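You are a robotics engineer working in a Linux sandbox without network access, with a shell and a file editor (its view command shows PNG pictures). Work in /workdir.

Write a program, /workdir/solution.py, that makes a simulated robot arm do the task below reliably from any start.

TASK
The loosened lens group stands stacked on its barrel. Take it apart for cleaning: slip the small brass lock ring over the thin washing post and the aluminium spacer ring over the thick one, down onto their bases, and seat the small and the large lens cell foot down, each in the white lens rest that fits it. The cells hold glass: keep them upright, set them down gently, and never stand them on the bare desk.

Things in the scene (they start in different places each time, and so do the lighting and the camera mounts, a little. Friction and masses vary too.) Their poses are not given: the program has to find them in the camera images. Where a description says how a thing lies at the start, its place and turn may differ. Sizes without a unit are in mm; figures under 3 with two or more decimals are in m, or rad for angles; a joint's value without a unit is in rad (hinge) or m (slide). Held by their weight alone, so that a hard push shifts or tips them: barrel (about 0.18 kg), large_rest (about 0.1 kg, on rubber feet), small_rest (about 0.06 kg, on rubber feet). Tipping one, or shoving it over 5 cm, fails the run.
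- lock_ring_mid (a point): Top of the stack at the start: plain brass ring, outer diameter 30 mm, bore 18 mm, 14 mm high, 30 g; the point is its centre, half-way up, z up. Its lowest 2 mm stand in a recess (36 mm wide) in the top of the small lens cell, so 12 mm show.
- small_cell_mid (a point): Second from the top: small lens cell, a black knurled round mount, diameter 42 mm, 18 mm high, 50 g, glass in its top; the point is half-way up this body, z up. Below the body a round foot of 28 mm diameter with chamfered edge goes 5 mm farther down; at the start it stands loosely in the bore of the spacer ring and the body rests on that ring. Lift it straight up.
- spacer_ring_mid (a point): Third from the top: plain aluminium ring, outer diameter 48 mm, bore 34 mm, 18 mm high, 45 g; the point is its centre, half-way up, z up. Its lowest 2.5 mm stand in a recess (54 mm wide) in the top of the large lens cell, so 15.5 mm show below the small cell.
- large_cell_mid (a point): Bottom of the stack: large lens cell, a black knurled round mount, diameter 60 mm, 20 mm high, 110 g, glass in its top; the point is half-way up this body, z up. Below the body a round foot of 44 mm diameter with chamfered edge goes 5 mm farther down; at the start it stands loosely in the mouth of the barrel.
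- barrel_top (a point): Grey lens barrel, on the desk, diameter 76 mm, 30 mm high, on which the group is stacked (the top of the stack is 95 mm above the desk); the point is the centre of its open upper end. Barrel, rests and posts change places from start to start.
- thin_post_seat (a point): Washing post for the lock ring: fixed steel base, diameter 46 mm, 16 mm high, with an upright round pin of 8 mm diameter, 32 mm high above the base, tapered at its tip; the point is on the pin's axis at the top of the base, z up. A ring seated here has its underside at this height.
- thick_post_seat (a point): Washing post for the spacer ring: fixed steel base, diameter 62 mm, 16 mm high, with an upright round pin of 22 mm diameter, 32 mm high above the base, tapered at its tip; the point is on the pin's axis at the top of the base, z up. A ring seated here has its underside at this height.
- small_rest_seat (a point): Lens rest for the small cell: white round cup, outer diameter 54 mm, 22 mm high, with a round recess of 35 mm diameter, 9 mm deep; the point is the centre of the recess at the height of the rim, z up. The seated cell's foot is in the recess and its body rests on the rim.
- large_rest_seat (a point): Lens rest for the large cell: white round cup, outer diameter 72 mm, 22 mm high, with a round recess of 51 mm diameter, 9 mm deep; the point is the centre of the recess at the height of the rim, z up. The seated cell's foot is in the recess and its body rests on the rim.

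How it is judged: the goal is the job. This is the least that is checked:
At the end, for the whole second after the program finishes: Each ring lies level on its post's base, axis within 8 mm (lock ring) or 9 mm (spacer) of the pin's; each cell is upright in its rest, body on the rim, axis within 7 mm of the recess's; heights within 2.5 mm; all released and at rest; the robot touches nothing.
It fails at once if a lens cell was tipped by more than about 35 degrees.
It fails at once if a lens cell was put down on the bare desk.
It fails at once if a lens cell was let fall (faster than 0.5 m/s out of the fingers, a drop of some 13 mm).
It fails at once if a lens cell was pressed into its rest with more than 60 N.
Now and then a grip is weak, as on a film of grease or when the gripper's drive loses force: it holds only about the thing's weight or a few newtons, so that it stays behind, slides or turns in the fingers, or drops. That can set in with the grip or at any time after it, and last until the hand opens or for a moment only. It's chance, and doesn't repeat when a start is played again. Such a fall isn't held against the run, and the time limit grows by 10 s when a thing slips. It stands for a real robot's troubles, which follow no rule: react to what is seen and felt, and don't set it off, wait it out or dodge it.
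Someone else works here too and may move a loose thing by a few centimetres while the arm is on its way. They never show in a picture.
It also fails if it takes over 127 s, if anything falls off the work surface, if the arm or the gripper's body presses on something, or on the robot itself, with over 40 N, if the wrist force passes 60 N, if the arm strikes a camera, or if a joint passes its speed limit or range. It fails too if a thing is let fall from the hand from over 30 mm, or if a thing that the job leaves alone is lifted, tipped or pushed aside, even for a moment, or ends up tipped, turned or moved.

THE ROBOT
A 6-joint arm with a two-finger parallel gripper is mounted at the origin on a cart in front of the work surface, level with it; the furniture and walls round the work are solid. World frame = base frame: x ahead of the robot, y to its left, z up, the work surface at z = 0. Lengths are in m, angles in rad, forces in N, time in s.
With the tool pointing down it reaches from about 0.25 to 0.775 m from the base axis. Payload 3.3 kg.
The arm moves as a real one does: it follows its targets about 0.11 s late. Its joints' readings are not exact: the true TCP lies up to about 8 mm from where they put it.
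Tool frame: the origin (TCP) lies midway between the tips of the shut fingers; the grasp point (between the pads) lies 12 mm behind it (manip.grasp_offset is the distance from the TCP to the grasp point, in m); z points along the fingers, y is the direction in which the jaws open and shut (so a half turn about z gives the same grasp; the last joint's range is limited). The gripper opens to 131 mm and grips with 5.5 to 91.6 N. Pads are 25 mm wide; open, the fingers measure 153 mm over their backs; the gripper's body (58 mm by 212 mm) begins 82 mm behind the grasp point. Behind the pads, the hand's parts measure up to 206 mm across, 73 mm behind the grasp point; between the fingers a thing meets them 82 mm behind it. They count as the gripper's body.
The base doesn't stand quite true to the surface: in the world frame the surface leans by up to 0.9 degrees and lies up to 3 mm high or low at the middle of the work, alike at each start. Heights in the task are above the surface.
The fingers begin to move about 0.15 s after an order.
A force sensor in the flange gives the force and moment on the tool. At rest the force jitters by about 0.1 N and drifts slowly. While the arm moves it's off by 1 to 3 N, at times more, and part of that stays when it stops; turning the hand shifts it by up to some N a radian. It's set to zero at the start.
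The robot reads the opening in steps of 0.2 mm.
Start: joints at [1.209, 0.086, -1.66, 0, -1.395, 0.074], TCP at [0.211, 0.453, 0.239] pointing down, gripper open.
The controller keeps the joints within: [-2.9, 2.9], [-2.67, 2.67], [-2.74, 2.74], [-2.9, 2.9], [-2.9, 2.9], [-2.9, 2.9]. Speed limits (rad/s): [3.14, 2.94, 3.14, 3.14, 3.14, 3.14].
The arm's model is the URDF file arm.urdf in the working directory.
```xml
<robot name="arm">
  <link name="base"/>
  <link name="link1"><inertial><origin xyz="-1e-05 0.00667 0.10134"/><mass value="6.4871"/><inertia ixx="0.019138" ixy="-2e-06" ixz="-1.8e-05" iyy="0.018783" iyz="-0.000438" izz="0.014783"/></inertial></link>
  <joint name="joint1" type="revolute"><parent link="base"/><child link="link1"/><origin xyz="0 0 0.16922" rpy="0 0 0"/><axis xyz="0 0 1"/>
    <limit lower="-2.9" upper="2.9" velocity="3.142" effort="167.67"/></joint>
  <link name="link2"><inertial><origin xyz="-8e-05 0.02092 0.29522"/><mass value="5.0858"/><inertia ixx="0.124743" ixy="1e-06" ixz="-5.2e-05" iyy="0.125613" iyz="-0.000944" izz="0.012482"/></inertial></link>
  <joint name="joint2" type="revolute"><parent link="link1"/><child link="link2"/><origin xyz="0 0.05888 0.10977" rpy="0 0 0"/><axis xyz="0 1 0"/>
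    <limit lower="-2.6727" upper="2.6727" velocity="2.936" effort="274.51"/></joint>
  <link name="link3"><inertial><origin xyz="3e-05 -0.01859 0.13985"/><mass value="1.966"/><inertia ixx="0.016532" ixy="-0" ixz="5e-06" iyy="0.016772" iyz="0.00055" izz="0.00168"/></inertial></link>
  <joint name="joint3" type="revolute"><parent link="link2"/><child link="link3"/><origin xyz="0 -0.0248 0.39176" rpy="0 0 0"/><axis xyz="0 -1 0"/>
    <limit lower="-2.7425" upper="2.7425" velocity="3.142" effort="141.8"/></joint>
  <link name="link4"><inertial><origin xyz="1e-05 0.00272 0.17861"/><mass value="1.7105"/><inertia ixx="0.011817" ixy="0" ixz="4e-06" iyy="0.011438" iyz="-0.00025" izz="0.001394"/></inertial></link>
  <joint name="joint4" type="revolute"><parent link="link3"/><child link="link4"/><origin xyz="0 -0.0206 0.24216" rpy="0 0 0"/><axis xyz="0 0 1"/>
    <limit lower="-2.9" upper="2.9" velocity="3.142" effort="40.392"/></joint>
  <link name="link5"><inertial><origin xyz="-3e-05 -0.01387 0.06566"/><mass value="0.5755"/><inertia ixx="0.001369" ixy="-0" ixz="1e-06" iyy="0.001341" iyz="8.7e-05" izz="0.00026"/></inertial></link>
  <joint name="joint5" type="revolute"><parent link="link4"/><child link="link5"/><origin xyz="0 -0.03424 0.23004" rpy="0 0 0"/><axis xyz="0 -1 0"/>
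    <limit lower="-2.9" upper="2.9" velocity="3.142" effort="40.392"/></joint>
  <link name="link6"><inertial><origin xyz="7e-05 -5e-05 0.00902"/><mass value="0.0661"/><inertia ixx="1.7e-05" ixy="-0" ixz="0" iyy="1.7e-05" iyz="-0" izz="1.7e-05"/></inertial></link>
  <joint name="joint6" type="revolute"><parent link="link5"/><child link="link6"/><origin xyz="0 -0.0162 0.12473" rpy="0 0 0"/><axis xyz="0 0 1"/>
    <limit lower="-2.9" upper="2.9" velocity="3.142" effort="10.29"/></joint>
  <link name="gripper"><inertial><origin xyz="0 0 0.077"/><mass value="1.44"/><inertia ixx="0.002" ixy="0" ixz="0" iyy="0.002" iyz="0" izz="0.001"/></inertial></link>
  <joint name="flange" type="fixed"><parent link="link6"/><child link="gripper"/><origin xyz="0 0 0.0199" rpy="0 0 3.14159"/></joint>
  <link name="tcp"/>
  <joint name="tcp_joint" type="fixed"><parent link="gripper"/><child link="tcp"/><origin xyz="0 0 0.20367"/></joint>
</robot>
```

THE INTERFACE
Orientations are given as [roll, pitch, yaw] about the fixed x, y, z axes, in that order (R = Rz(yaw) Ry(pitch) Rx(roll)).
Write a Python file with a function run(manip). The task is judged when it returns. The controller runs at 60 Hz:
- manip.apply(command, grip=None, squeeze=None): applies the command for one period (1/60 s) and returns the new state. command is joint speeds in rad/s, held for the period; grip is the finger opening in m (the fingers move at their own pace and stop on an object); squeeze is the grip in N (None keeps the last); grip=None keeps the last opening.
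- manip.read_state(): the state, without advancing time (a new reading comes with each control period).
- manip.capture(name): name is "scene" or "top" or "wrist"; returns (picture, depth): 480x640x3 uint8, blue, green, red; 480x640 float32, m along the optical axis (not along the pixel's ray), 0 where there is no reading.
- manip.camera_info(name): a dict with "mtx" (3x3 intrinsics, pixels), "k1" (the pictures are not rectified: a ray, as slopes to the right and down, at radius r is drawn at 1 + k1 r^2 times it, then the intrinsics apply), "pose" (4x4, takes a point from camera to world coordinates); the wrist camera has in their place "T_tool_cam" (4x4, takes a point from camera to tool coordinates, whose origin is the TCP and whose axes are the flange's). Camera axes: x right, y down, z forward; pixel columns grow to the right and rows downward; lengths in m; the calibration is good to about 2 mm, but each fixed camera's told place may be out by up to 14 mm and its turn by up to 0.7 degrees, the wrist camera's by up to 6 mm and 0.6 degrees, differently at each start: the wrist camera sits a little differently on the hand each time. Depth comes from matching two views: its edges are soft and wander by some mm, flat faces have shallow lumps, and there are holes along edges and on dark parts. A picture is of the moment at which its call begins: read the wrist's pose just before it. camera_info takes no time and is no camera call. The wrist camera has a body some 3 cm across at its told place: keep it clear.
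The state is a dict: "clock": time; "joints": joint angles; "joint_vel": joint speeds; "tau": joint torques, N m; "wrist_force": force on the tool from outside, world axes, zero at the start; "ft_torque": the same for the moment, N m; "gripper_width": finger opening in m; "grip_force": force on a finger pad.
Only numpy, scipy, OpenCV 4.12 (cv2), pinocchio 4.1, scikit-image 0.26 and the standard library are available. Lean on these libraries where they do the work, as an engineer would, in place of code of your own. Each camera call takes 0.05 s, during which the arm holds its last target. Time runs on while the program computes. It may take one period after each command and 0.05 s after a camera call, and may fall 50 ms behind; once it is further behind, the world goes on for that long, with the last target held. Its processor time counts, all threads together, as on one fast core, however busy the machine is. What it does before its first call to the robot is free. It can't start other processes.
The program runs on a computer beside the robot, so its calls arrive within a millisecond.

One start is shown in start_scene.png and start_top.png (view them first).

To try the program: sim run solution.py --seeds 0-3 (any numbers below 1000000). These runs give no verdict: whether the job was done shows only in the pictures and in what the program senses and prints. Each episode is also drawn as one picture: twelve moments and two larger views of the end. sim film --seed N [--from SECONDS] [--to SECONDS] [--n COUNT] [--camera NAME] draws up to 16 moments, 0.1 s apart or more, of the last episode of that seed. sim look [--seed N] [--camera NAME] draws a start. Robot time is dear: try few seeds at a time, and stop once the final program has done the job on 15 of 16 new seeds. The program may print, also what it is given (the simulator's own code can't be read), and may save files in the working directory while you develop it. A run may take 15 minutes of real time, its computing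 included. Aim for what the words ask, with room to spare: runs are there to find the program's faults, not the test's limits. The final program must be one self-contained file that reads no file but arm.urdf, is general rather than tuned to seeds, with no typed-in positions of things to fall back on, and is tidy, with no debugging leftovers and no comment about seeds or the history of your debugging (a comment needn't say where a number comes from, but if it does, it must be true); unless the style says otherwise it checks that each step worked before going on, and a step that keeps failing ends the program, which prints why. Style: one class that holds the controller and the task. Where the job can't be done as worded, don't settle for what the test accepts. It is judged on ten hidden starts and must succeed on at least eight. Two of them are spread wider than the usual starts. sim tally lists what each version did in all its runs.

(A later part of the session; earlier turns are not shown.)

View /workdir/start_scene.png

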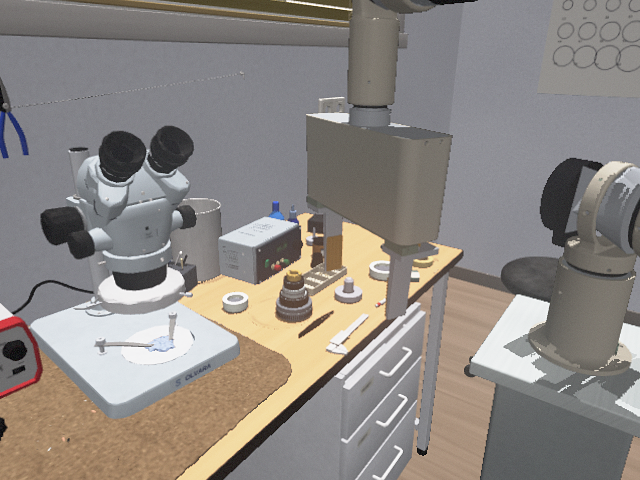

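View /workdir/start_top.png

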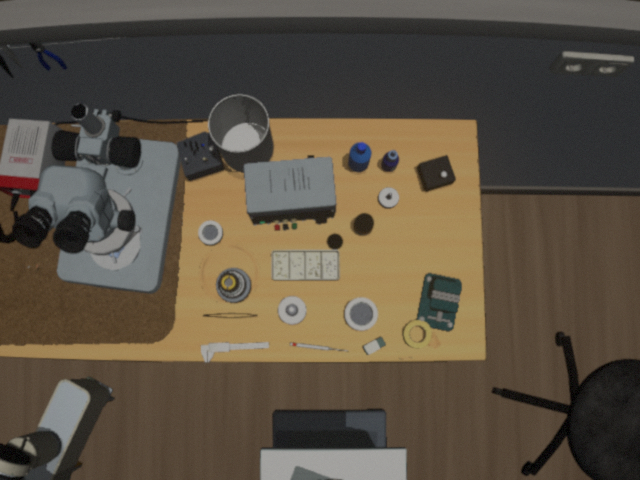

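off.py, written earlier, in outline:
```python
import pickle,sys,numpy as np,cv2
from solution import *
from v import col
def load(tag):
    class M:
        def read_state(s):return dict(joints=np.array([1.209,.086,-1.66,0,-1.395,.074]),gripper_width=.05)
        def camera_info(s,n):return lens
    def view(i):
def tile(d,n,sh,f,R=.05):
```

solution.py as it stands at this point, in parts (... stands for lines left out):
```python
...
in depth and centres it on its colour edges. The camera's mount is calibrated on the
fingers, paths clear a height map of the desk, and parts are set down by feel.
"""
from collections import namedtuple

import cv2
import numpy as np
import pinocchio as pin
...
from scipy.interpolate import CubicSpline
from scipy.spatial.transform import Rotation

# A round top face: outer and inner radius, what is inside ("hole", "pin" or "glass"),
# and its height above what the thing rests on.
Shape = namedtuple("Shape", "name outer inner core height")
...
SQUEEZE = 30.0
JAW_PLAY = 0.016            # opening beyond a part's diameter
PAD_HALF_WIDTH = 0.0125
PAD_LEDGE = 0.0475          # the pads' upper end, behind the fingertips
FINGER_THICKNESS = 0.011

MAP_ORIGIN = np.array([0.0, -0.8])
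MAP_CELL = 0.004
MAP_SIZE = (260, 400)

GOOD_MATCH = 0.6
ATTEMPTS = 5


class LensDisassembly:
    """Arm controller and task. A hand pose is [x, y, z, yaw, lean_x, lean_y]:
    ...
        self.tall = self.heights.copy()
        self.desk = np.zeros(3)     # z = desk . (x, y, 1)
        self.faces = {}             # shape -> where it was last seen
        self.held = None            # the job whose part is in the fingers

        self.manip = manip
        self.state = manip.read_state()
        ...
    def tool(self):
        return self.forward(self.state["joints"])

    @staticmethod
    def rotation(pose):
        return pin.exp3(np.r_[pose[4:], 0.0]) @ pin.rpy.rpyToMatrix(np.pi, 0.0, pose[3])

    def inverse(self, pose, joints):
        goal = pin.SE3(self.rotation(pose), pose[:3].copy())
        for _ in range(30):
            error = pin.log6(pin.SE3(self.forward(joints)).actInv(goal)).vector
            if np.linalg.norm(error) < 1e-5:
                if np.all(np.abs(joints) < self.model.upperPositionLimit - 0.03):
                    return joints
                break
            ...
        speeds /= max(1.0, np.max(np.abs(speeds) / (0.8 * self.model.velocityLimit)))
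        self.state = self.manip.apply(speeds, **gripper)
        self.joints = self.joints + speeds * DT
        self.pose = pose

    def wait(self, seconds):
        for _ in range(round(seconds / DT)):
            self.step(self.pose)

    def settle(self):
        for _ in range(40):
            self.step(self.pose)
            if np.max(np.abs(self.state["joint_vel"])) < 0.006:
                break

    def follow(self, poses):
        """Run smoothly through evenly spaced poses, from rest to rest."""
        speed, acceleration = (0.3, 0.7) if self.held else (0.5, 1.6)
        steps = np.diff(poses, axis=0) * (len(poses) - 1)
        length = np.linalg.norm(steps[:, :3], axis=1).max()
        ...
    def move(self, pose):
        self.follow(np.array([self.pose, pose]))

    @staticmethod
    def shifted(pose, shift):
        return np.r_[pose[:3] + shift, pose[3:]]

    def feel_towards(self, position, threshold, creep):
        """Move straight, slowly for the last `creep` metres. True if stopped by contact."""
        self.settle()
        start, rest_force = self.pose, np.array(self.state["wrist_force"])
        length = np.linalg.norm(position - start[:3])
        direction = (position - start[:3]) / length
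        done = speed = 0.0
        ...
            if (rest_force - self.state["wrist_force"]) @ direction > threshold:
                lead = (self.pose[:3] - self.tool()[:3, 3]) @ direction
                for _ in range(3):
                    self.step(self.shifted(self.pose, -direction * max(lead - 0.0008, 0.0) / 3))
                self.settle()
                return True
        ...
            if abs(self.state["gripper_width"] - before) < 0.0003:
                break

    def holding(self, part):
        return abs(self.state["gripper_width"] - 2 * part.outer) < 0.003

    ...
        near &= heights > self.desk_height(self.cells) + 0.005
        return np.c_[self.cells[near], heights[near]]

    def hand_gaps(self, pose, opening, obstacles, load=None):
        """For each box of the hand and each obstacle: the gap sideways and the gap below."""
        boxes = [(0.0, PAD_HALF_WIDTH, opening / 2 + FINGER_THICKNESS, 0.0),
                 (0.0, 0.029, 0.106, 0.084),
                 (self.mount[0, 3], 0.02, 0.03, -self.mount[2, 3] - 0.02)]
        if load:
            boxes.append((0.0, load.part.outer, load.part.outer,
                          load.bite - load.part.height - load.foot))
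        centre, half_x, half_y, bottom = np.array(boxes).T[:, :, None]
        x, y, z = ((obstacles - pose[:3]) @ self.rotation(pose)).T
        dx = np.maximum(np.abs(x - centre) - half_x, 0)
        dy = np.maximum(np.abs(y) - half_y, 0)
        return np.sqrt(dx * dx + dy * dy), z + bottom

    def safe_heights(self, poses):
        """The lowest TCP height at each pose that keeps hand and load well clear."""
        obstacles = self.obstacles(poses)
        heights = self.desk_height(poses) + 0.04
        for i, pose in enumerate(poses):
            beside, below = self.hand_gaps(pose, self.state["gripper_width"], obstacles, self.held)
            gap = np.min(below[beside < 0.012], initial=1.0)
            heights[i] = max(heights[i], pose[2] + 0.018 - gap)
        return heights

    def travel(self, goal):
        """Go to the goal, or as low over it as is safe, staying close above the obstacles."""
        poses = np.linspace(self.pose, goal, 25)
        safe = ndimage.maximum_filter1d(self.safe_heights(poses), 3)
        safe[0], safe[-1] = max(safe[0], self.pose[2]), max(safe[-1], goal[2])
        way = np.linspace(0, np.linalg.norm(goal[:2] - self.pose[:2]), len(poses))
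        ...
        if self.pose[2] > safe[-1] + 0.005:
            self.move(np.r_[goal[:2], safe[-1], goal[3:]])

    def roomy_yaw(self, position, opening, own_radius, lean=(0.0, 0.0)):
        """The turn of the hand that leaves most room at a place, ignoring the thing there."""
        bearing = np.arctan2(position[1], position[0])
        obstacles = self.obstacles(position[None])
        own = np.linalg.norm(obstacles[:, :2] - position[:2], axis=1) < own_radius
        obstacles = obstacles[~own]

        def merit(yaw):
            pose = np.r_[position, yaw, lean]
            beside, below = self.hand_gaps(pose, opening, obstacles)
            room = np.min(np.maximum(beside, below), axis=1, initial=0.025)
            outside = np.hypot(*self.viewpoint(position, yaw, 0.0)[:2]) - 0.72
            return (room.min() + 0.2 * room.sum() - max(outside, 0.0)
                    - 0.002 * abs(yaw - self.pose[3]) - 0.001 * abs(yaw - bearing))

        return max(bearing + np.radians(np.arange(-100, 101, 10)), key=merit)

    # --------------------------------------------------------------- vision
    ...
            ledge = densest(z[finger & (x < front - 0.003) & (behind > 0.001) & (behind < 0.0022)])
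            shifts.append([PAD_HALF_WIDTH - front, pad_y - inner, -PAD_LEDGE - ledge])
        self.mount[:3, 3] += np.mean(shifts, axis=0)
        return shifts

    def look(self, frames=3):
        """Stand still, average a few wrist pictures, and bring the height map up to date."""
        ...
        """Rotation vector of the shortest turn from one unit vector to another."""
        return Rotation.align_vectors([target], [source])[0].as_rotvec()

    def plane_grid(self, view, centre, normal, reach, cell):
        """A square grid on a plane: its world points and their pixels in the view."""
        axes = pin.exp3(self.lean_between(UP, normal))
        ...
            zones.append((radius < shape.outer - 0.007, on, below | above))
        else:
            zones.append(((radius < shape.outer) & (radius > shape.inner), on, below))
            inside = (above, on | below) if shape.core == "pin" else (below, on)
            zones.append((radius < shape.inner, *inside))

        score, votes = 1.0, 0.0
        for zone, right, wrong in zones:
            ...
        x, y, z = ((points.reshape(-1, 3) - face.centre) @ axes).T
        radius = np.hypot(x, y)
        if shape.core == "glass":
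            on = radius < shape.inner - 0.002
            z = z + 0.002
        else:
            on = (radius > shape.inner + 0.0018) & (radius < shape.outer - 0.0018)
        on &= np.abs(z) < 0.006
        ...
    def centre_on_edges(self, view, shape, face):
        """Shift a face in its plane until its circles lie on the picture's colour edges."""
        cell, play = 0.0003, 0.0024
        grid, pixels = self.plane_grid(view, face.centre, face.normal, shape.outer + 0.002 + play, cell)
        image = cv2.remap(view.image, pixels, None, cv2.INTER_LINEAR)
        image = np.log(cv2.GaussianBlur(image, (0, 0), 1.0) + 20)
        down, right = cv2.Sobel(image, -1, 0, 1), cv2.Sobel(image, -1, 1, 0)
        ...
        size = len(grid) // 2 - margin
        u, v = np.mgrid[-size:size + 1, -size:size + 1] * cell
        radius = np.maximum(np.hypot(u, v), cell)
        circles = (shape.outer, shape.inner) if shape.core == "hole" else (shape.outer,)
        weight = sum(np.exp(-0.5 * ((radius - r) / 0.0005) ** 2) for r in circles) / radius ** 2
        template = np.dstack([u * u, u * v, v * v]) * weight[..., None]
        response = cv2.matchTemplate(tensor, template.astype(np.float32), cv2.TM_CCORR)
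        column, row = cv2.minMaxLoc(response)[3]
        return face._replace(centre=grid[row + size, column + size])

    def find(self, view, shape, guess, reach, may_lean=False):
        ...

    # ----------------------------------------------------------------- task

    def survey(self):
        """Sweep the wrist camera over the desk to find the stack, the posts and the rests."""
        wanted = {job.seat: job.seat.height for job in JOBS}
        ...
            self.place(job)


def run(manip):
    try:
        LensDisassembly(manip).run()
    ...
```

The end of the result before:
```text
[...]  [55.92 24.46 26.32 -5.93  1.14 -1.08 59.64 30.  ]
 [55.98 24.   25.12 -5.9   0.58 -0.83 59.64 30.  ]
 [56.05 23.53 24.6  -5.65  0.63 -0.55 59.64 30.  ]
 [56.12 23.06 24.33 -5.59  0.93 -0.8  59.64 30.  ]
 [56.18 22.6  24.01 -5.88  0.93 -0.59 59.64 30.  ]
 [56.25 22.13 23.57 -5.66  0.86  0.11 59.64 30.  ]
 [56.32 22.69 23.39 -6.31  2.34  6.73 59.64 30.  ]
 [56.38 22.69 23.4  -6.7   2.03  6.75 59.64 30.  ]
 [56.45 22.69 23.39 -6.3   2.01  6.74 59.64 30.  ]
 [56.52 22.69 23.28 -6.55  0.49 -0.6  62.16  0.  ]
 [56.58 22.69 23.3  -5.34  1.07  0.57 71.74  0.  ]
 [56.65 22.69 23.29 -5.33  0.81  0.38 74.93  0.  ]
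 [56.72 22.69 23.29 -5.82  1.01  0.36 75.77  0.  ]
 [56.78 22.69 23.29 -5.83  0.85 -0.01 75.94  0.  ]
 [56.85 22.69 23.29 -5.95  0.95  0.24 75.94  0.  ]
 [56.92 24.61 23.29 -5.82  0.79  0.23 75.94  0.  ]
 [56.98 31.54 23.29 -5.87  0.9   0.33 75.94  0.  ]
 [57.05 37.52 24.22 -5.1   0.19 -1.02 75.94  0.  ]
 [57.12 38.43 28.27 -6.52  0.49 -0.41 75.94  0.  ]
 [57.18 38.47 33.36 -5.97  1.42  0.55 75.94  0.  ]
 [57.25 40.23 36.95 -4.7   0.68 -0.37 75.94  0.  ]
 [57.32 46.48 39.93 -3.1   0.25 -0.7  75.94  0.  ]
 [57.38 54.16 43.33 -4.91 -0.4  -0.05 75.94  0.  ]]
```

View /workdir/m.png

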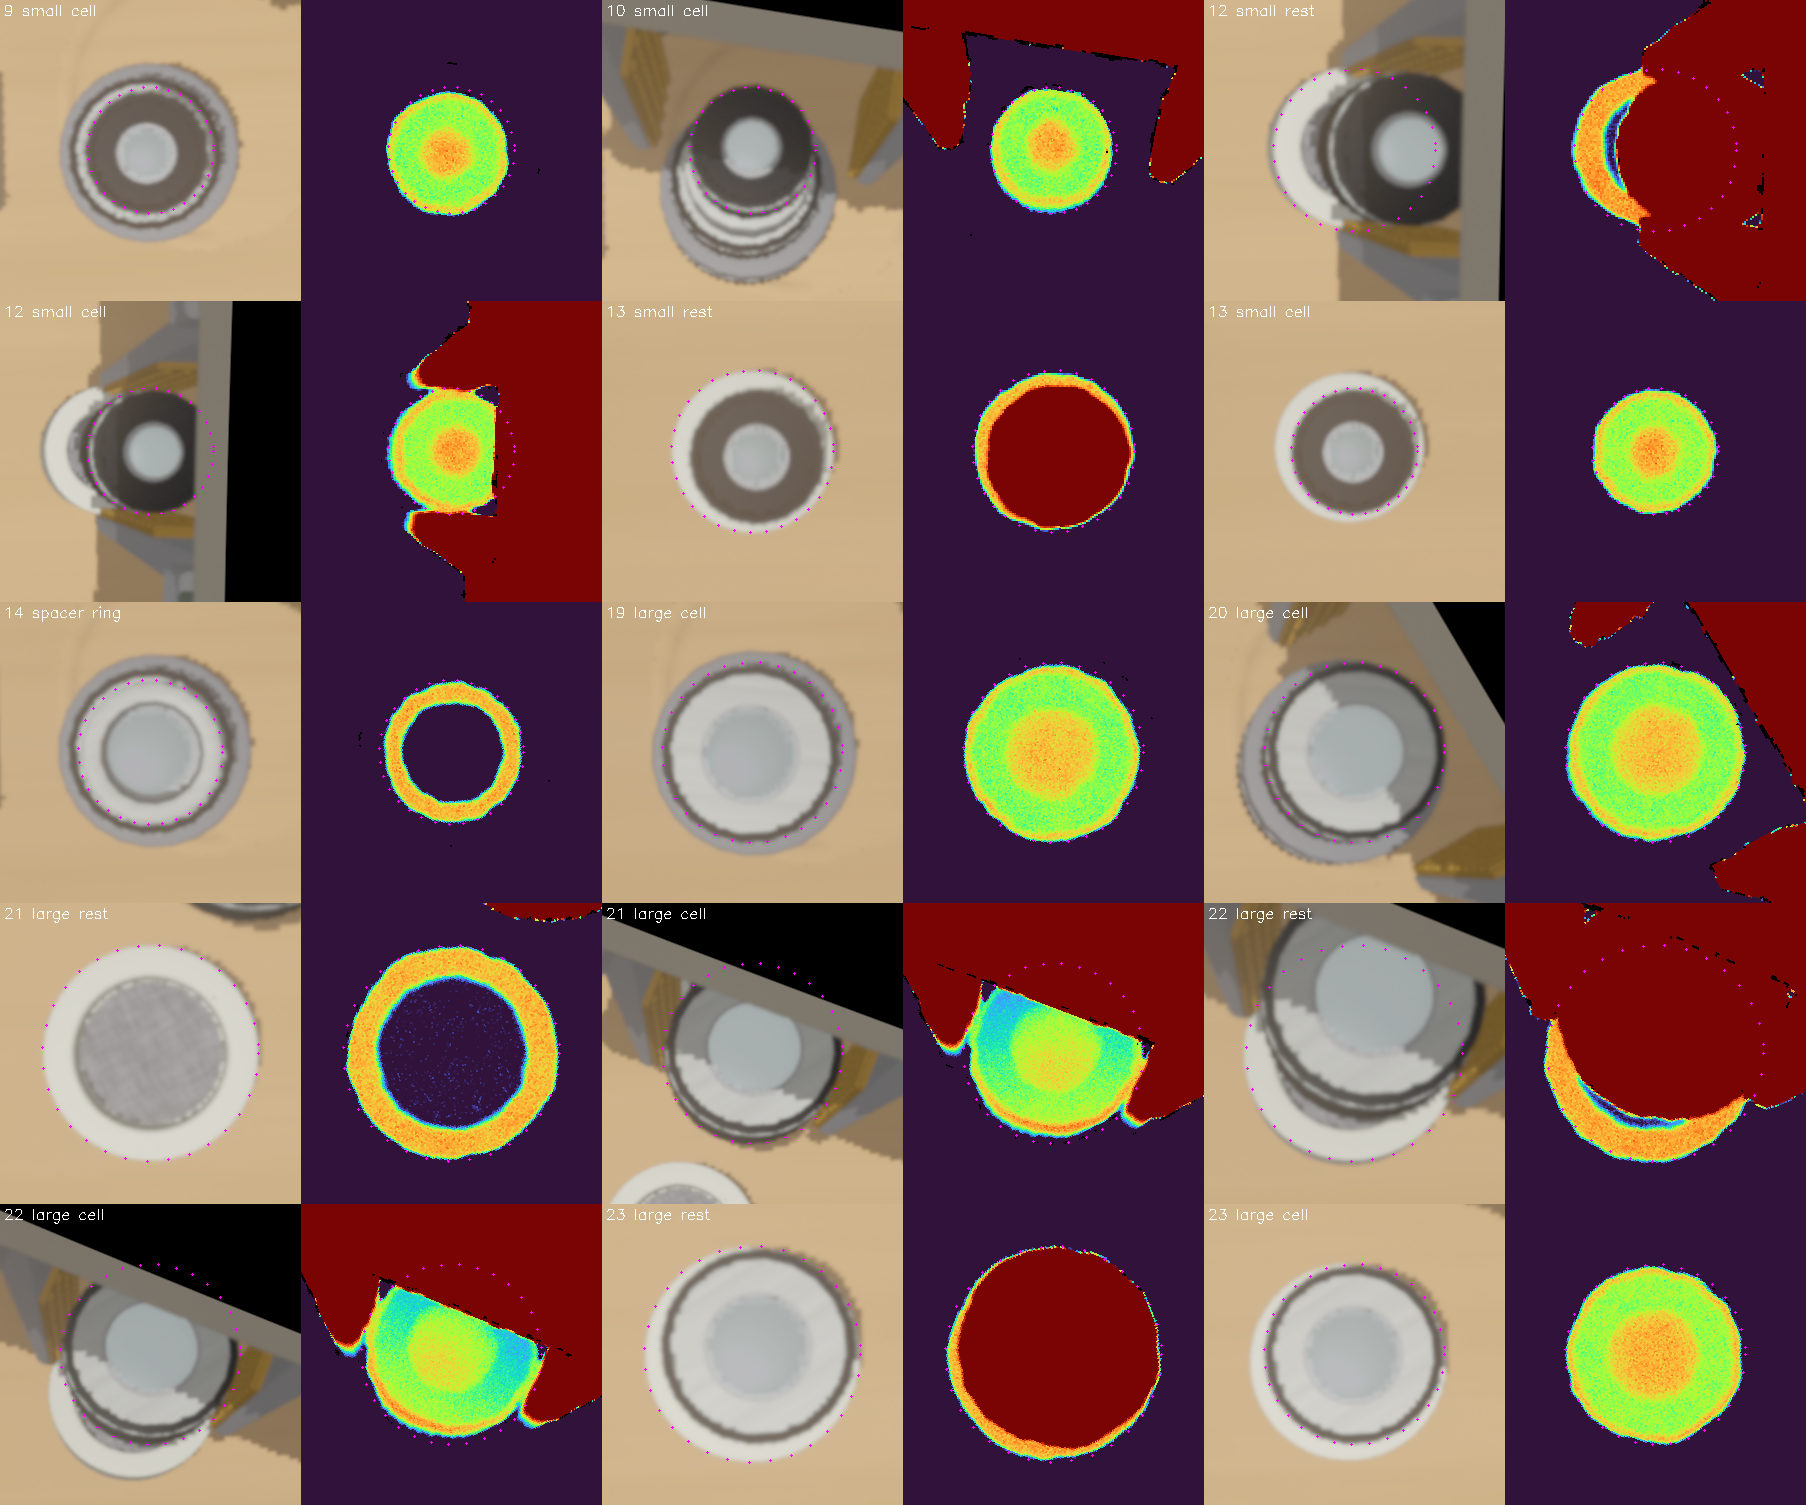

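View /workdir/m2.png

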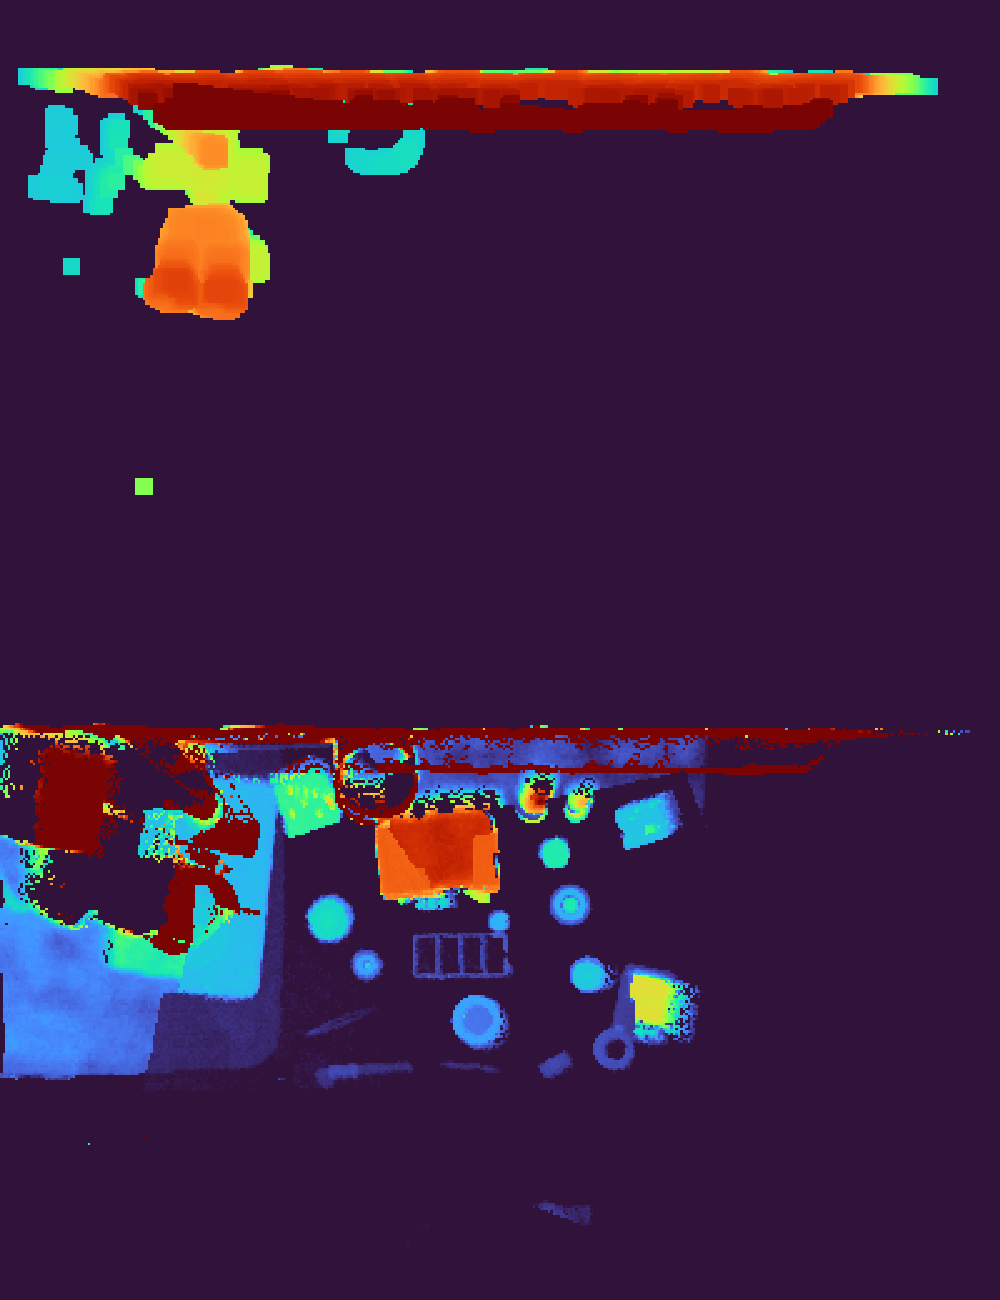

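```bash
cd /workdir; cat > ed.py <<'E'
s=open('solution.py').read()
def rep(a,b):
    global s
    assert s.count(a)==1,(s.count(a),a)
    s=s.replace(a,b)
def between(a,b,new):
    global s
    i=s.index(a);j=s.index(b,i);s=s[:i]+new+s[j:]
def save():open('solution.py','w').write(s)
E
cat > e1.py <<'E'
from ed import *
between('# A round top face','# foot:','''# A round top face: outer and inner radius, what is inside ("hole", "pin", "glass" or
# "hidden"), height above what the thing rests on, and radii of its colour edges.
Shape = namedtuple("Shape", "name outer inner core height edges")
''')
between('JOBS = (','DT =','''JOBS = (
    Job(Shape("lock ring", 0.015, 0.009, "hole", 0.014, (0.0147, 0.009)),
        Shape("thin post", 0.023, 0.004, "pin", 0.016, (0.023,)),
        foot=0.0, bite=0.0098, stacked=0.095),
    Job(Shape("small cell", 0.021, 0.018, "glass", 0.018, (0.0205, 0.0102)),
        Shape("small rest", 0.027, 0.0175, "hole", 0.022, (0.027, 0.0175)),
        foot=0.005, bite=0.015, stacked=0.083),
    Job(Shape("spacer ring", 0.024, 0.017, "hole", 0.018, (0.0237, 0.017)),
        Shape("thick post", 0.031, 0.011, "pin", 0.016, (0.031,)),
        foot=0.0, bite=0.013, stacked=0.0655),
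    Job(Shape("large cell", 0.030, 0.027, "glass", 0.020, (0.0297, 0.0267)),
        Shape("large rest", 0.036, 0.0255, "hole", 0.022, (0.036, 0.0255)),
        foot=0.005, bite=0.017, stacked=0.050),
)
PIN_HEIGHT = 0.032
CELL_RECESS = 0.0022        # depth of the flat floor around a cell's glass
STACK_BERTH = 0.055         # radius kept clear around the stack, which may have been moved

''')
rep('PAD_LEDGE = 0.0475 ','PAD_LEDGE = 0.0497 ')
rep('GOOD_MATCH = 0.6\n','GOOD_MATCH = 0.65\n')
rep('''        self.held = None            # the job whose part is in the fingers
''','''        self.stack = []             # the jobs whose parts are still on the barrel, top first
        self.held = None            # the job whose part was gripped
        self.grip = None            # that part's top face in tool coordinates
        self.before_lift = None     # the height map without the part last gripped
''')
rep('''        self.pose = pose

''','''        self.pose = pose
        if self.holding():
            self.faces[self.held.part] = self.transformed(self.tool(), self.grip)

''')
rep('''    def settle(self):
''','''    def settle(self):
        self.wait(0.1)
''')
rep('(0.3, 0.7) if self.held','(0.22, 0.45) if self.held')
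rep('lead - 0.0008','lead - 0.0005')
between('    def holding(','    # ------','''    def holding(self):
        return bool(self.held) and abs(self.state["gripper_width"] - 2 * self.held.part.outer) < 0.003

    def back_off(self, distance):
        self.move(self.shifted(self.pose, -distance * self.rotation(self.pose)[:, 2]))

''')
between('    def hand_gaps','    def travel','''    def hand_gaps(self, pose, opening, obstacles, load=None):
        """For each box of the hand and each obstacle: the gap sideways and the gap below."""
        boxes = [(0.0, PAD_HALF_WIDTH, opening / 2 + FINGER_THICKNESS, 0.0),    # fingers
                 (0.0, 0.029, 0.106, 0.084),                                    # body
                 (self.mount[0, 3], 0.02, 0.03, -self.mount[2, 3] - 0.02),      # camera
                 (0.0, 0.07, 0.07, 0.29)]                                       # wrist
        if load:
            boxes.append((0.0, load.part.outer, load.part.outer,
                          -self.grip.centre[2] - load.part.height - load.foot))
        centre, half_x, half_y, bottom = np.array(boxes).T[:, :, None]
        x, y, z = ((obstacles - pose[:3]) @ self.rotation(pose)).T
        return np.maximum(np.abs(x - centre) - half_x, np.abs(y) - half_y), z + bottom

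    def safe_heights(self, poses):
        """The lowest TCP height at each pose that keeps hand and load well clear."""
        obstacles = self.obstacles(poses)
        if self.stack:
            angles = np.linspace(0, 2 * np.pi, 24)
            berth = STACK_BERTH * np.c_[np.cos(angles), np.sin(angles), 0 * angles]
            obstacles = np.vstack([obstacles, self.faces[self.stack[0].part].centre + berth])
        heights = self.desk_height(poses) + 0.062
        for i, pose in enumerate(poses):
            beside, below = self.hand_gaps(pose, self.state["gripper_width"], obstacles, self.held)
            gap = np.min(below[beside < 0.012], initial=1.0)
            heights[i] = max(heights[i], pose[2] + 0.018 - gap)
        return heights

''')
between('    def roomy_yaw','    # ------','''    def roomy_yaw(self, position, opening, own_radius, lean=(0.0, 0.0)):
        """The turn of the hand that leaves most room to look at a thing and to reach it."""
        bearing = np.arctan2(position[1], position[0])
        yaws = bearing + np.radians(np.arange(-110, 111, 10))
        viewpoints = np.array([self.viewpoint(position, yaw, 0.05) for yaw in yaws])
        costs = (0.03 * np.abs(yaws - self.pose[3]) + 0.02 * np.abs(yaws - bearing)
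                 + 2.0 * np.maximum(self.safe_heights(viewpoints) - viewpoints[:, 2], 0)
                 + 20.0 * np.maximum(np.linalg.norm(viewpoints[:, :2], axis=1) - 0.73, 0))
        obstacles = self.obstacles(position[None])
        obstacles = obstacles[np.linalg.norm(obstacles[:, :2] - position[:2], axis=1) > own_radius]
        for i, yaw in enumerate(yaws):
            gaps = np.maximum(*self.hand_gaps(np.r_[position, yaw, lean], opening, obstacles))
            costs[i] += np.exp(-np.min(gaps, axis=1, initial=1.0) / 0.008).sum()
        return yaws[np.argmin(costs)]

''')
rep("        return shifts\n","")
rep('''    def plane_grid(''','''    @staticmethod
    def transformed(matrix, face):
        turn = matrix[:3, :3]
        return Face(turn @ face.centre + matrix[:3, 3], turn @ face.normal, face.score)

    @staticmethod
    def degrees_between(first, second):
        return np.degrees(np.arccos(np.clip(first @ second, -1, 1)))

    def plane_grid(''')
rep('''            inside = (above, on | below) if shape.core == "pin" else (below, on)
            zones.append((radius < shape.inner, *inside))
''','''        if shape.core == "pin":
            zones.append((radius < shape.inner, above, on | below))
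        if shape.core == "hole":
            zones.append((radius < shape.inner, below, on))
''')
rep('''            on = radius < shape.inner - 0.002
            z = z + 0.002
''','''            on = (radius > 0.65 * shape.inner) & (radius < shape.inner - 0.0015)
            z = z + CELL_RECESS
''')
rep('''        grid, pixels = self.plane_grid(view, face.centre, face.normal, shape.outer + 0.002 + play, cell)
''','''        sunk = face.normal * (CELL_RECESS / 2 if shape.core == "glass" else 0.0)
        grid, pixels = self.plane_grid(view, face.centre - sunk, face.normal,
                                       shape.outer + 0.002 + play, cell)
''')
rep('''        circles = (shape.outer, shape.inner) if shape.core == "hole" else (shape.outer,)
        weight = sum(np.exp(-0.5 * ((radius - r) / 0.0005) ** 2) for r in circles) / radius ** 2
''','''        weight = sum(np.exp(-0.5 * ((radius - r) / 0.0005) ** 2) for r in shape.edges) / radius ** 3
''')
rep("grid[row + size, column + size])","grid[row + size, column + size] + sunk)")
between('    def survey(','def run(manip)','''    def sweep(self):
        """Views of the desk within reach, the middle row first."""
        for distance, side in ((0.47, 1), (0.6, -1), (0.37, 1)):
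            for bearing in side * np.array([0.35, 0.0, -0.35]):
                self.travel(np.r_[distance * np.cos(bearing), distance * np.sin(bearing), 0.23, 0, 0, 0])
                yield self.look()

    def survey(self):
        """Find the desk, the stack, the posts and the rests."""
        wanted = {job.seat: job.seat.height for job in JOBS}
        wanted[JOBS[0].part] = JOBS[0].stacked
        planes = []
        for view in self.sweep():
            self.desk = self.fit_desk(view)
            planes.append(self.desk)
            below = view.camera[:2, 3]
            for shape, height in wanted.items():
                centre = np.r_[below, self.desk_height(below) + height]
                face = self.match_depth(view, shape, centre, self.desk_normal(), 0.27, 0.002)
                face = self.find(view, shape, face, 0.005) if face.score > 0.4 else None
                if face and (shape not in self.faces or face.score > self.faces[shape].score):
                    self.faces[shape] = face
            if len(planes) >= 3 and len(self.faces) == len(wanted):
                self.desk = np.median(planes, axis=0)
                self.stack = list(JOBS)
                return
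        missing = [shape.name for shape in wanted if shape not in self.faces]
        raise RuntimeError("could not find the " + ", the ".join(missing))

    def new_heaps(self, part):
        """Places where something as big as the part has appeared since it was lifted."""
        before = ndimage.maximum_filter(self.before_lift, 3)
        new = (self.heights > before + 0.005) & (before > -0.02) & (self.heights < 0.14)
        labels, count = ndimage.label(ndimage.binary_opening(new, np.ones((2, 2))))
        heaps = [labels == label for label in range(1, count + 1)]
        return [np.r_[self.cells[heap].mean(axis=0), np.median(self.heights[heap])]
                for heap in heaps if 0.8 < heap.sum() * (MAP_CELL / part.outer) ** 2 < 8]

    def search(self, job):
        """Look for a part that is not where it was expected, there first and then everywhere."""
        last = self.faces[job.part].centre
        on_seat = self.faces[job.seat].centre + job.part.height * UP
        over = np.r_[last[:2], 0.1]
        self.travel(self.viewpoint(over, self.roomy_yaw(over, 2 * job.part.outer, 0.0), 0.04))
        for view in chain([self.look()], self.sweep()):
            places = [last] if job in self.stack else self.new_heaps(job.part) + [on_seat]
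            for place in sorted(places, key=lambda p: np.linalg.norm(p[:2] - last[:2])):
                face = self.find_leaning(view, job.part, place)
                if face:
                    self.faces[job.part] = face
                    return
        raise RuntimeError(f"the {job.part.name} is nowhere to be seen with its flat top up")

    def inspect(self, job):
        """Look straight down on a part and note where it lies. Returns the view, or None."""
        part, guess = job.part, self.faces[job.part]
        self.travel(self.viewpoint(guess.centre, self.grasp_pose(job, guess)[3], 0.03))
        view = self.look()
        if job in self.stack:
            face = self.find(view, part, guess, 0.07)
        else:
            face = self.find(view, part, guess, 0.045, may_lean=True)
        face = face or self.find_leaning(view, part, guess.centre)
        if not face:
            return None
        self.faces[part] = face
        if job in self.stack:
            for lower in self.stack[1:]:
                centre = face.centre + (lower.stacked - job.stacked) * UP
                self.faces[lower.part] = Face(centre, self.desk_normal(), 0.0)
        return view

    def seated(self, job, view):
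        """Whether the part just inspected lies level, centred and fully down on its seat."""
        top, seat = self.faces[job.part], self.faces[job.seat]
        if np.linalg.norm(top.centre[:2] - seat.centre[:2]) > 0.05:
            return False
        seat = self.find(view, self.partly_hidden(job.seat), seat, 0.05) or seat
        offset = top.centre - seat.centre
        return (np.hypot(*offset[:2]) < (0.0055 if job.foot else 0.0075)
                and abs(offset[2] - job.part.height) < 0.0018
                and self.degrees_between(top.normal, seat.normal) < 4)

    @staticmethod
    def partly_hidden(seat):
        return seat._replace(core="hidden", edges=seat.edges[:1])

    def grasp_pose(self, job, face, yaw=None):
        lean = self.lean_between(UP, face.normal)[:2]
        position = face.centre - job.bite * face.normal
        if yaw is None:
            yaw = self.roomy_yaw(position, 2 * job.part.outer + JAW_PLAY,
                                 0.045 if job in self.stack else job.part.outer + 0.005, lean)
        return np.r_[position, yaw, lean]

    def line_up(self, goal, normal):
        """Move across, onto the line along which the goal is to be approached."""
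        self.move(self.shifted(goal, (self.pose[:3] - goal[:3]) @ normal * normal))

    def release(self):
        job, self.held = self.held, None
        self.set_jaws(2 * job.part.outer + JAW_PLAY)
        self.back_off(job.bite + 0.015)

    def check_grip(self, view):
        """Measure how the part sits in the fingers. True if it is seen and has not shifted."""
        part, guess = self.held.part, self.transformed(view.tool, self.grip)
        face = (self.find(view, part, guess, 0.008, may_lean=True)
                or self.find_leaning(view, part, guess.centre))
        if not face:
            return False
        turned = self.degrees_between(face.normal, guess.normal) > 4
        self.grip = self.transformed(np.linalg.inv(view.tool),
                                     face if turned else face._replace(normal=guess.normal))
        return not turned and np.linalg.norm(face.centre - guess.centre) < 0.003

    def pick(self, job):
        """Grip the part just inspected and lift it clear. Returns what went wrong, or None."""
        part, face = job.part, self.faces[job.part]
        grasp = self.grasp_pose(job, face)
        self.travel(self.shifted(grasp, (job.bite + 0.018) * face.normal))
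        face = self.find(self.look(), part, face, 0.005)
        if not face:
            return "it moved before it was gripped"
        grasp = self.grasp_pose(job, face, grasp[3])
        self.line_up(grasp, face.normal)
        if self.feel_towards(grasp[:3], 4.0, 0.002):
            if (face.centre - self.tool()[:3, 3]) @ face.normal < 0.006:
                self.back_off(0.025)
                return "the fingers met something on the way down"
            self.back_off(0.002)

        self.set_jaws(2 * part.outer - 0.01)
        self.held, self.grip = job, self.transformed(np.linalg.inv(self.tool()), face)
        if not self.holding():
            self.release()
            return "the fingers did not close on it"
        if job in self.stack:
            self.stack.remove(job)
        under = np.linalg.norm(self.cells - face.centre[:2], axis=-1) < part.outer + 0.006
        self.heights[under] = np.minimum(self.heights[under], face.centre[2] - part.height)
        self.before_lift = self.heights.copy()

        gripped_at = self.pose[:3]
        on_post = (job.seat.core == "pin"
                   and np.linalg.norm((face.centre - self.faces[job.seat].centre)[:2]) < part.outer)
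        self.back_off(PIN_HEIGHT if on_post else 0.018)
        firm = self.check_grip(self.look()) and self.state["grip_force"] > SQUEEZE / 2
        if not self.holding():
            self.release()
            self.faces[part] = face
            return "it slid out of the fingers as it was lifted"
        cell_off_desk = job.foot and face.centre[2] - self.desk_height(face.centre) < 0.036
        if not firm and not cell_off_desk:
            self.feel_towards(gripped_at, 2.5, 0.018)
            self.release()
            return "it was not held firmly and was put back"
        return None

    def seating_pose(self, job, seat, yaw):
        """The hand pose that puts the held part level on its seat."""
        upright = self.rotation(np.r_[0, 0, 0, yaw, 0, 0])
        lean = self.lean_between(upright @ self.grip.normal, seat.normal)[:2]
        lean /= max(1.0, np.linalg.norm(lean) / MAX_LEAN)
        pose = np.r_[seat.centre + job.part.height * seat.normal, yaw, lean]
        return self.shifted(pose, -self.rotation(pose) @ self.grip.centre)

    def lower_onto_seat(self, job, view_height):
        """Bring the held part to its seat and down on it. Returns what went wrong, or None."""
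        part, seat = job.part, self.faces[job.seat]
        yaw = self.roomy_yaw(seat.centre + (part.height - job.bite) * UP,
                             2 * part.outer + JAW_PLAY, job.seat.outer + 0.008)
        self.travel(self.viewpoint(seat.centre, yaw, view_height))
        view = self.look()
        seen = self.find(view, job.seat, seat, 0.07)
        if not seen:
            return f"the {job.seat.name} is not to be seen"
        self.faces[job.seat] = seen
        if np.linalg.norm(seen.centre - seat.centre) > 0.008:
            return f"the {job.seat.name} has been moved"
        if not self.holding():
            return "it slipped on the way"

        self.check_grip(view)
        entry = PIN_HEIGHT if job.seat.core == "pin" else job.foot
        self.travel(self.shifted(self.seating_pose(job, seen, yaw), (entry + 0.012) * seen.normal))
        view = self.look()
        if not self.holding():
            return "it slipped on the way"
        seat = self.find(view, self.partly_hidden(job.seat), seen, 0.004)
        if not seat or np.linalg.norm(seen.centre - seat.centre) > 0.004:
            return f"the {job.seat.name} is no longer under it"
        self.check_grip(view)
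        goal = self.seating_pose(job, seat, yaw)
        self.line_up(goal, seat.normal)
        hover = self.pose
        touched = self.feel_towards(goal[:3] - 0.004 * seat.normal, 2.5, 0.007 + job.foot)
        if not self.holding():
            return "it slipped as it was lowered"

        # Leaning fingers may meet the seat with a corner just before the part does.
        allowed = 0.002 + PAD_HALF_WIDTH * np.linalg.norm(goal[4:])
        gap = self.tool()[2, 3] - goal[2]
        if gap > allowed:
            self.check_grip(self.look())
            gap = self.transformed(self.tool(), self.grip).centre[2] - seat.centre[2] - part.height
        if touched and gap < (allowed if job.foot else PIN_HEIGHT / 3):
            return None
        self.move(hover)
        return f"it did not come down on the {job.seat.name}"

    def place(self, job):
        """Set the held part on its seat and let go. Returns what went wrong, or None."""
        for attempt in range(ATTEMPTS):
            trouble = self.lower_onto_seat(job, 0.05 + 0.025 * max(attempt - 1, 0))
            if not trouble:
                self.release()
                return None
            if not self.holding():
                self.release()
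                self.search(job)
                return "it slipped out of the fingers"
            print(f"{job.part.name}: {trouble}")
        raise RuntimeError(f"could not set the {job.part.name} down: {trouble}")

    def deliver(self, job):
        """Work on a part until it is seen to lie on its seat."""
        self.set_jaws(2 * job.part.outer + JAW_PLAY)
        for attempts_left in range(ATTEMPTS, -1, -1):
            view = self.inspect(job)
            if not view:
                self.search(job)
            elif self.seated(job, view):
                return
            elif attempts_left:
                trouble = self.pick(job) or self.place(job)
                if trouble:
                    print(f"{job.part.name}: {trouble}")
        raise RuntimeError(f"the {job.part.name} is not on the {job.seat.name} after {ATTEMPTS} tries")

    def run(self):
        self.calibrate_mount()
        self.map_from_above()
        self.survey()
        for job in JOBS:
            self.deliver(job)
        for job in JOBS[:-1]:
            if self.state["clock"] < RECHECK_UNTIL:
                self.deliver(job)
        print("Done: both rings are on their posts and both cells in their rests.")


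''')
rep('ATTEMPTS = 5\n','ATTEMPTS = 5\nRECHECK_UNTIL = 100.0       # until this time, parts placed earlier get a last look\n')
rep('FINGER_THICKNESS = 0.011\n','FINGER_THICKNESS = 0.011\nMAX_LEAN = 0.45\n')
rep('from collections import namedtuple\n','from collections import namedtuple\nfrom itertools import chain\n')
save()
E
python3 e1.py; cat > re.py.txt <<'E'
from off import *
S={s.name:s for j in JOBS for s in (j.part,j.seat)}
for tag in sys.argv[1:]:
  d=load(tag)
  for n,sh,g,r,f in d.finds:
    if n<8 or not('cell' in sh[0] or 'rest' in sh[0]):continue
    v=d.view(n);s=S[sh[0]]
    if not f:s=d.partly_hidden(s)
    o=d.find(v,s,Face(*g),r,'cell' in sh[0])
    print(n,s.name,s.core,o and (o.centre*1000,np.degrees(o.normal[:2]),round(o.score,2),d.transformed(np.linalg.inv(v.tool),o).centre*1000))
E
python3 re.py.txt r81205 r68611
```

```text
9 small cell glass (array([555.46, 210.25,  83.28]), array([ 0.19, -1.17]), 0.92, array([68.78, -2.28, 30.22]))
10 small cell glass (array([555.76, 209.15,  83.6 ]), array([ 0.19, -0.86]), 0.94, array([ 1.19,  1.74, 18.53]))
11 small rest hole (array([ 513.05, -107.93,   18.65]), array([ 0.12, -0.89]), 0.86, array([71.93,  0.02, 47.06]))
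11 small cell glass (array([514.87, -34.62,  80.02]), array([ 0.06, -0.07]), 0.87, array([ -1.43,   0.01, -14.27]))
12 small rest hidden (array([ 512.15, -107.93,   19.13]), array([ 0.12, -0.89]), 0.91, array([-0.28,  0.76, 27.84]))
12 small cell glass (array([ 512.92, -106.81,   61.24]), array([ 0.16, -0.07]), 0.87, array([ -1.41,   0.01, -14.27]))
13 small rest hidden (array([ 513.05, -107.93,   19.17]), array([ 0.12, -0.89]), 0.7, array([68.94, -1.96, 50.16]))
13 small cell glass (array([ 514.83, -106.46,   36.99]), array([-0.4 , -0.99]), 0.95, array([67.42, -3.75, 32.34]))
19 large cell glass (array([555.95, 208.37,  49.33]), array([-0.02, -0.92]), 0.89, array([68.16, -4.85, 26.95]))
20 large cell glass (array([555.76, 208.06,  50.1 ]), array([-0.16, -0.87]), 0.94, array([ 1.35,  0.63, 20.16]))
21 large rest hole (array([ 622.88, -132.07,   18.89]), array([ 0.06, -0.91]), 0.87, array([68.81,  0.45, 48.48]))
21 large cell glass (array([ 558.76, -105.92,   83.37]), array([-0.16, -0.03]), 0.88, array([ -0.37,  -0.23, -16.07]))
22 large rest hidden (array([ 622.58, -132.97,   19.24]), array([ 0.06, -0.91]), 0.93, array([ 1.73,  0.54, 27.41]))
22 large cell glass (array([ 620.33, -131.23,   62.7 ]), array([-0.11, -0.13]), 0.87, array([ -1.01,  -0.25, -16.05]))
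23 large rest hidden (array([ 622.78, -132.07,   19.4 ]), array([ 0.06, -0.91]), 0.66, array([67.66, -3.41, 49.89]))
23 large cell glass (array([ 620.38, -130.29,   39.05]), array([ 0.01, -0.92]), 0.91, array([64.8 , -4.18, 30.24]))
9 small cell glass (array([448.54,  37.02,  80.91]), array([-0.09, -0.29]), 0.93, array([69.77, -6.71, 28.07]))
10 small cell glass (array([448.14,  36.12,  81.06]), array([-0.35, -0.24]), 0.95, array([ 1.64, -1.7 , 19.25]))
11 small rest hole (array([ 520.46, -140.04,   18.16]), array([-0.1 , -0.53]), 0.86, array([88.44, -7.28, 49.11]))
11 small cell glass (array([ 434.9 , -108.61,   81.58]), array([ 0.2 , -0.09]), 0.9, array([ -2.41,  -0.24, -14.34]))
12 small rest hole (array([ 520.46, -140.84,   18.3 ]), array([-0.1 , -0.53]), 0.9, array([ 1.35,  0.16, 27.05]))
12 small cell glass (array([ 517.19, -138.9 ,   59.68]), array([0.  , 0.01]), 0.89, array([ -2.41,  -0.24, -14.34]))
13 small rest hidden (array([ 520.76, -140.44,   18.45]), array([-0.1 , -0.53]), 0.76, array([69.77, -8.3 , 50.01]))
13 small cell glass (array([ 518.15, -138.94,   36.43]), array([ 0.02, -0.24]), 0.95, array([66.79, -8.58, 32.03]))
19 large cell glass (array([447.64,  37.93,  46.98]), array([ 0.21, -0.38]), 0.92, array([70.4 , -9.15, 29.84]))
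20 large cell glass (array([447.64,  37.93,  47.41]), array([-0.  , -0.43]), 0.95, array([-0.24,  0.69, 20.1 ]))
21 large rest hole (array([610.96, 272.05,  21.23]), array([-0.1 , -0.53]), 0.81, array([ 72.5 ,  -7.65, 294.49]))
21 large cell glass (array([564.76, 326.75, 332.04]), array([-0.06,  0.14]), 0.89, array([  1.32,  -0.47, -16.33]))
22 large rest hidden (array([611.76, 271.64,  22.53]), array([-0.1 , -0.53]), 0.91, array([ 1.56, -0.  , 28.88]))
22 large cell glass (array([610.28, 273.7 ,  67.71]), array([ 0.03, -0.08]), 0.89, array([ -0.97,  -0.01, -16.31]))
23 large rest hidden None
23 large cell glass (array([608.59, 274.43,  41.65]), array([ 0.77, -0.47]), 0.86, array([ 68.13,  -7.33, 273.53]))
```

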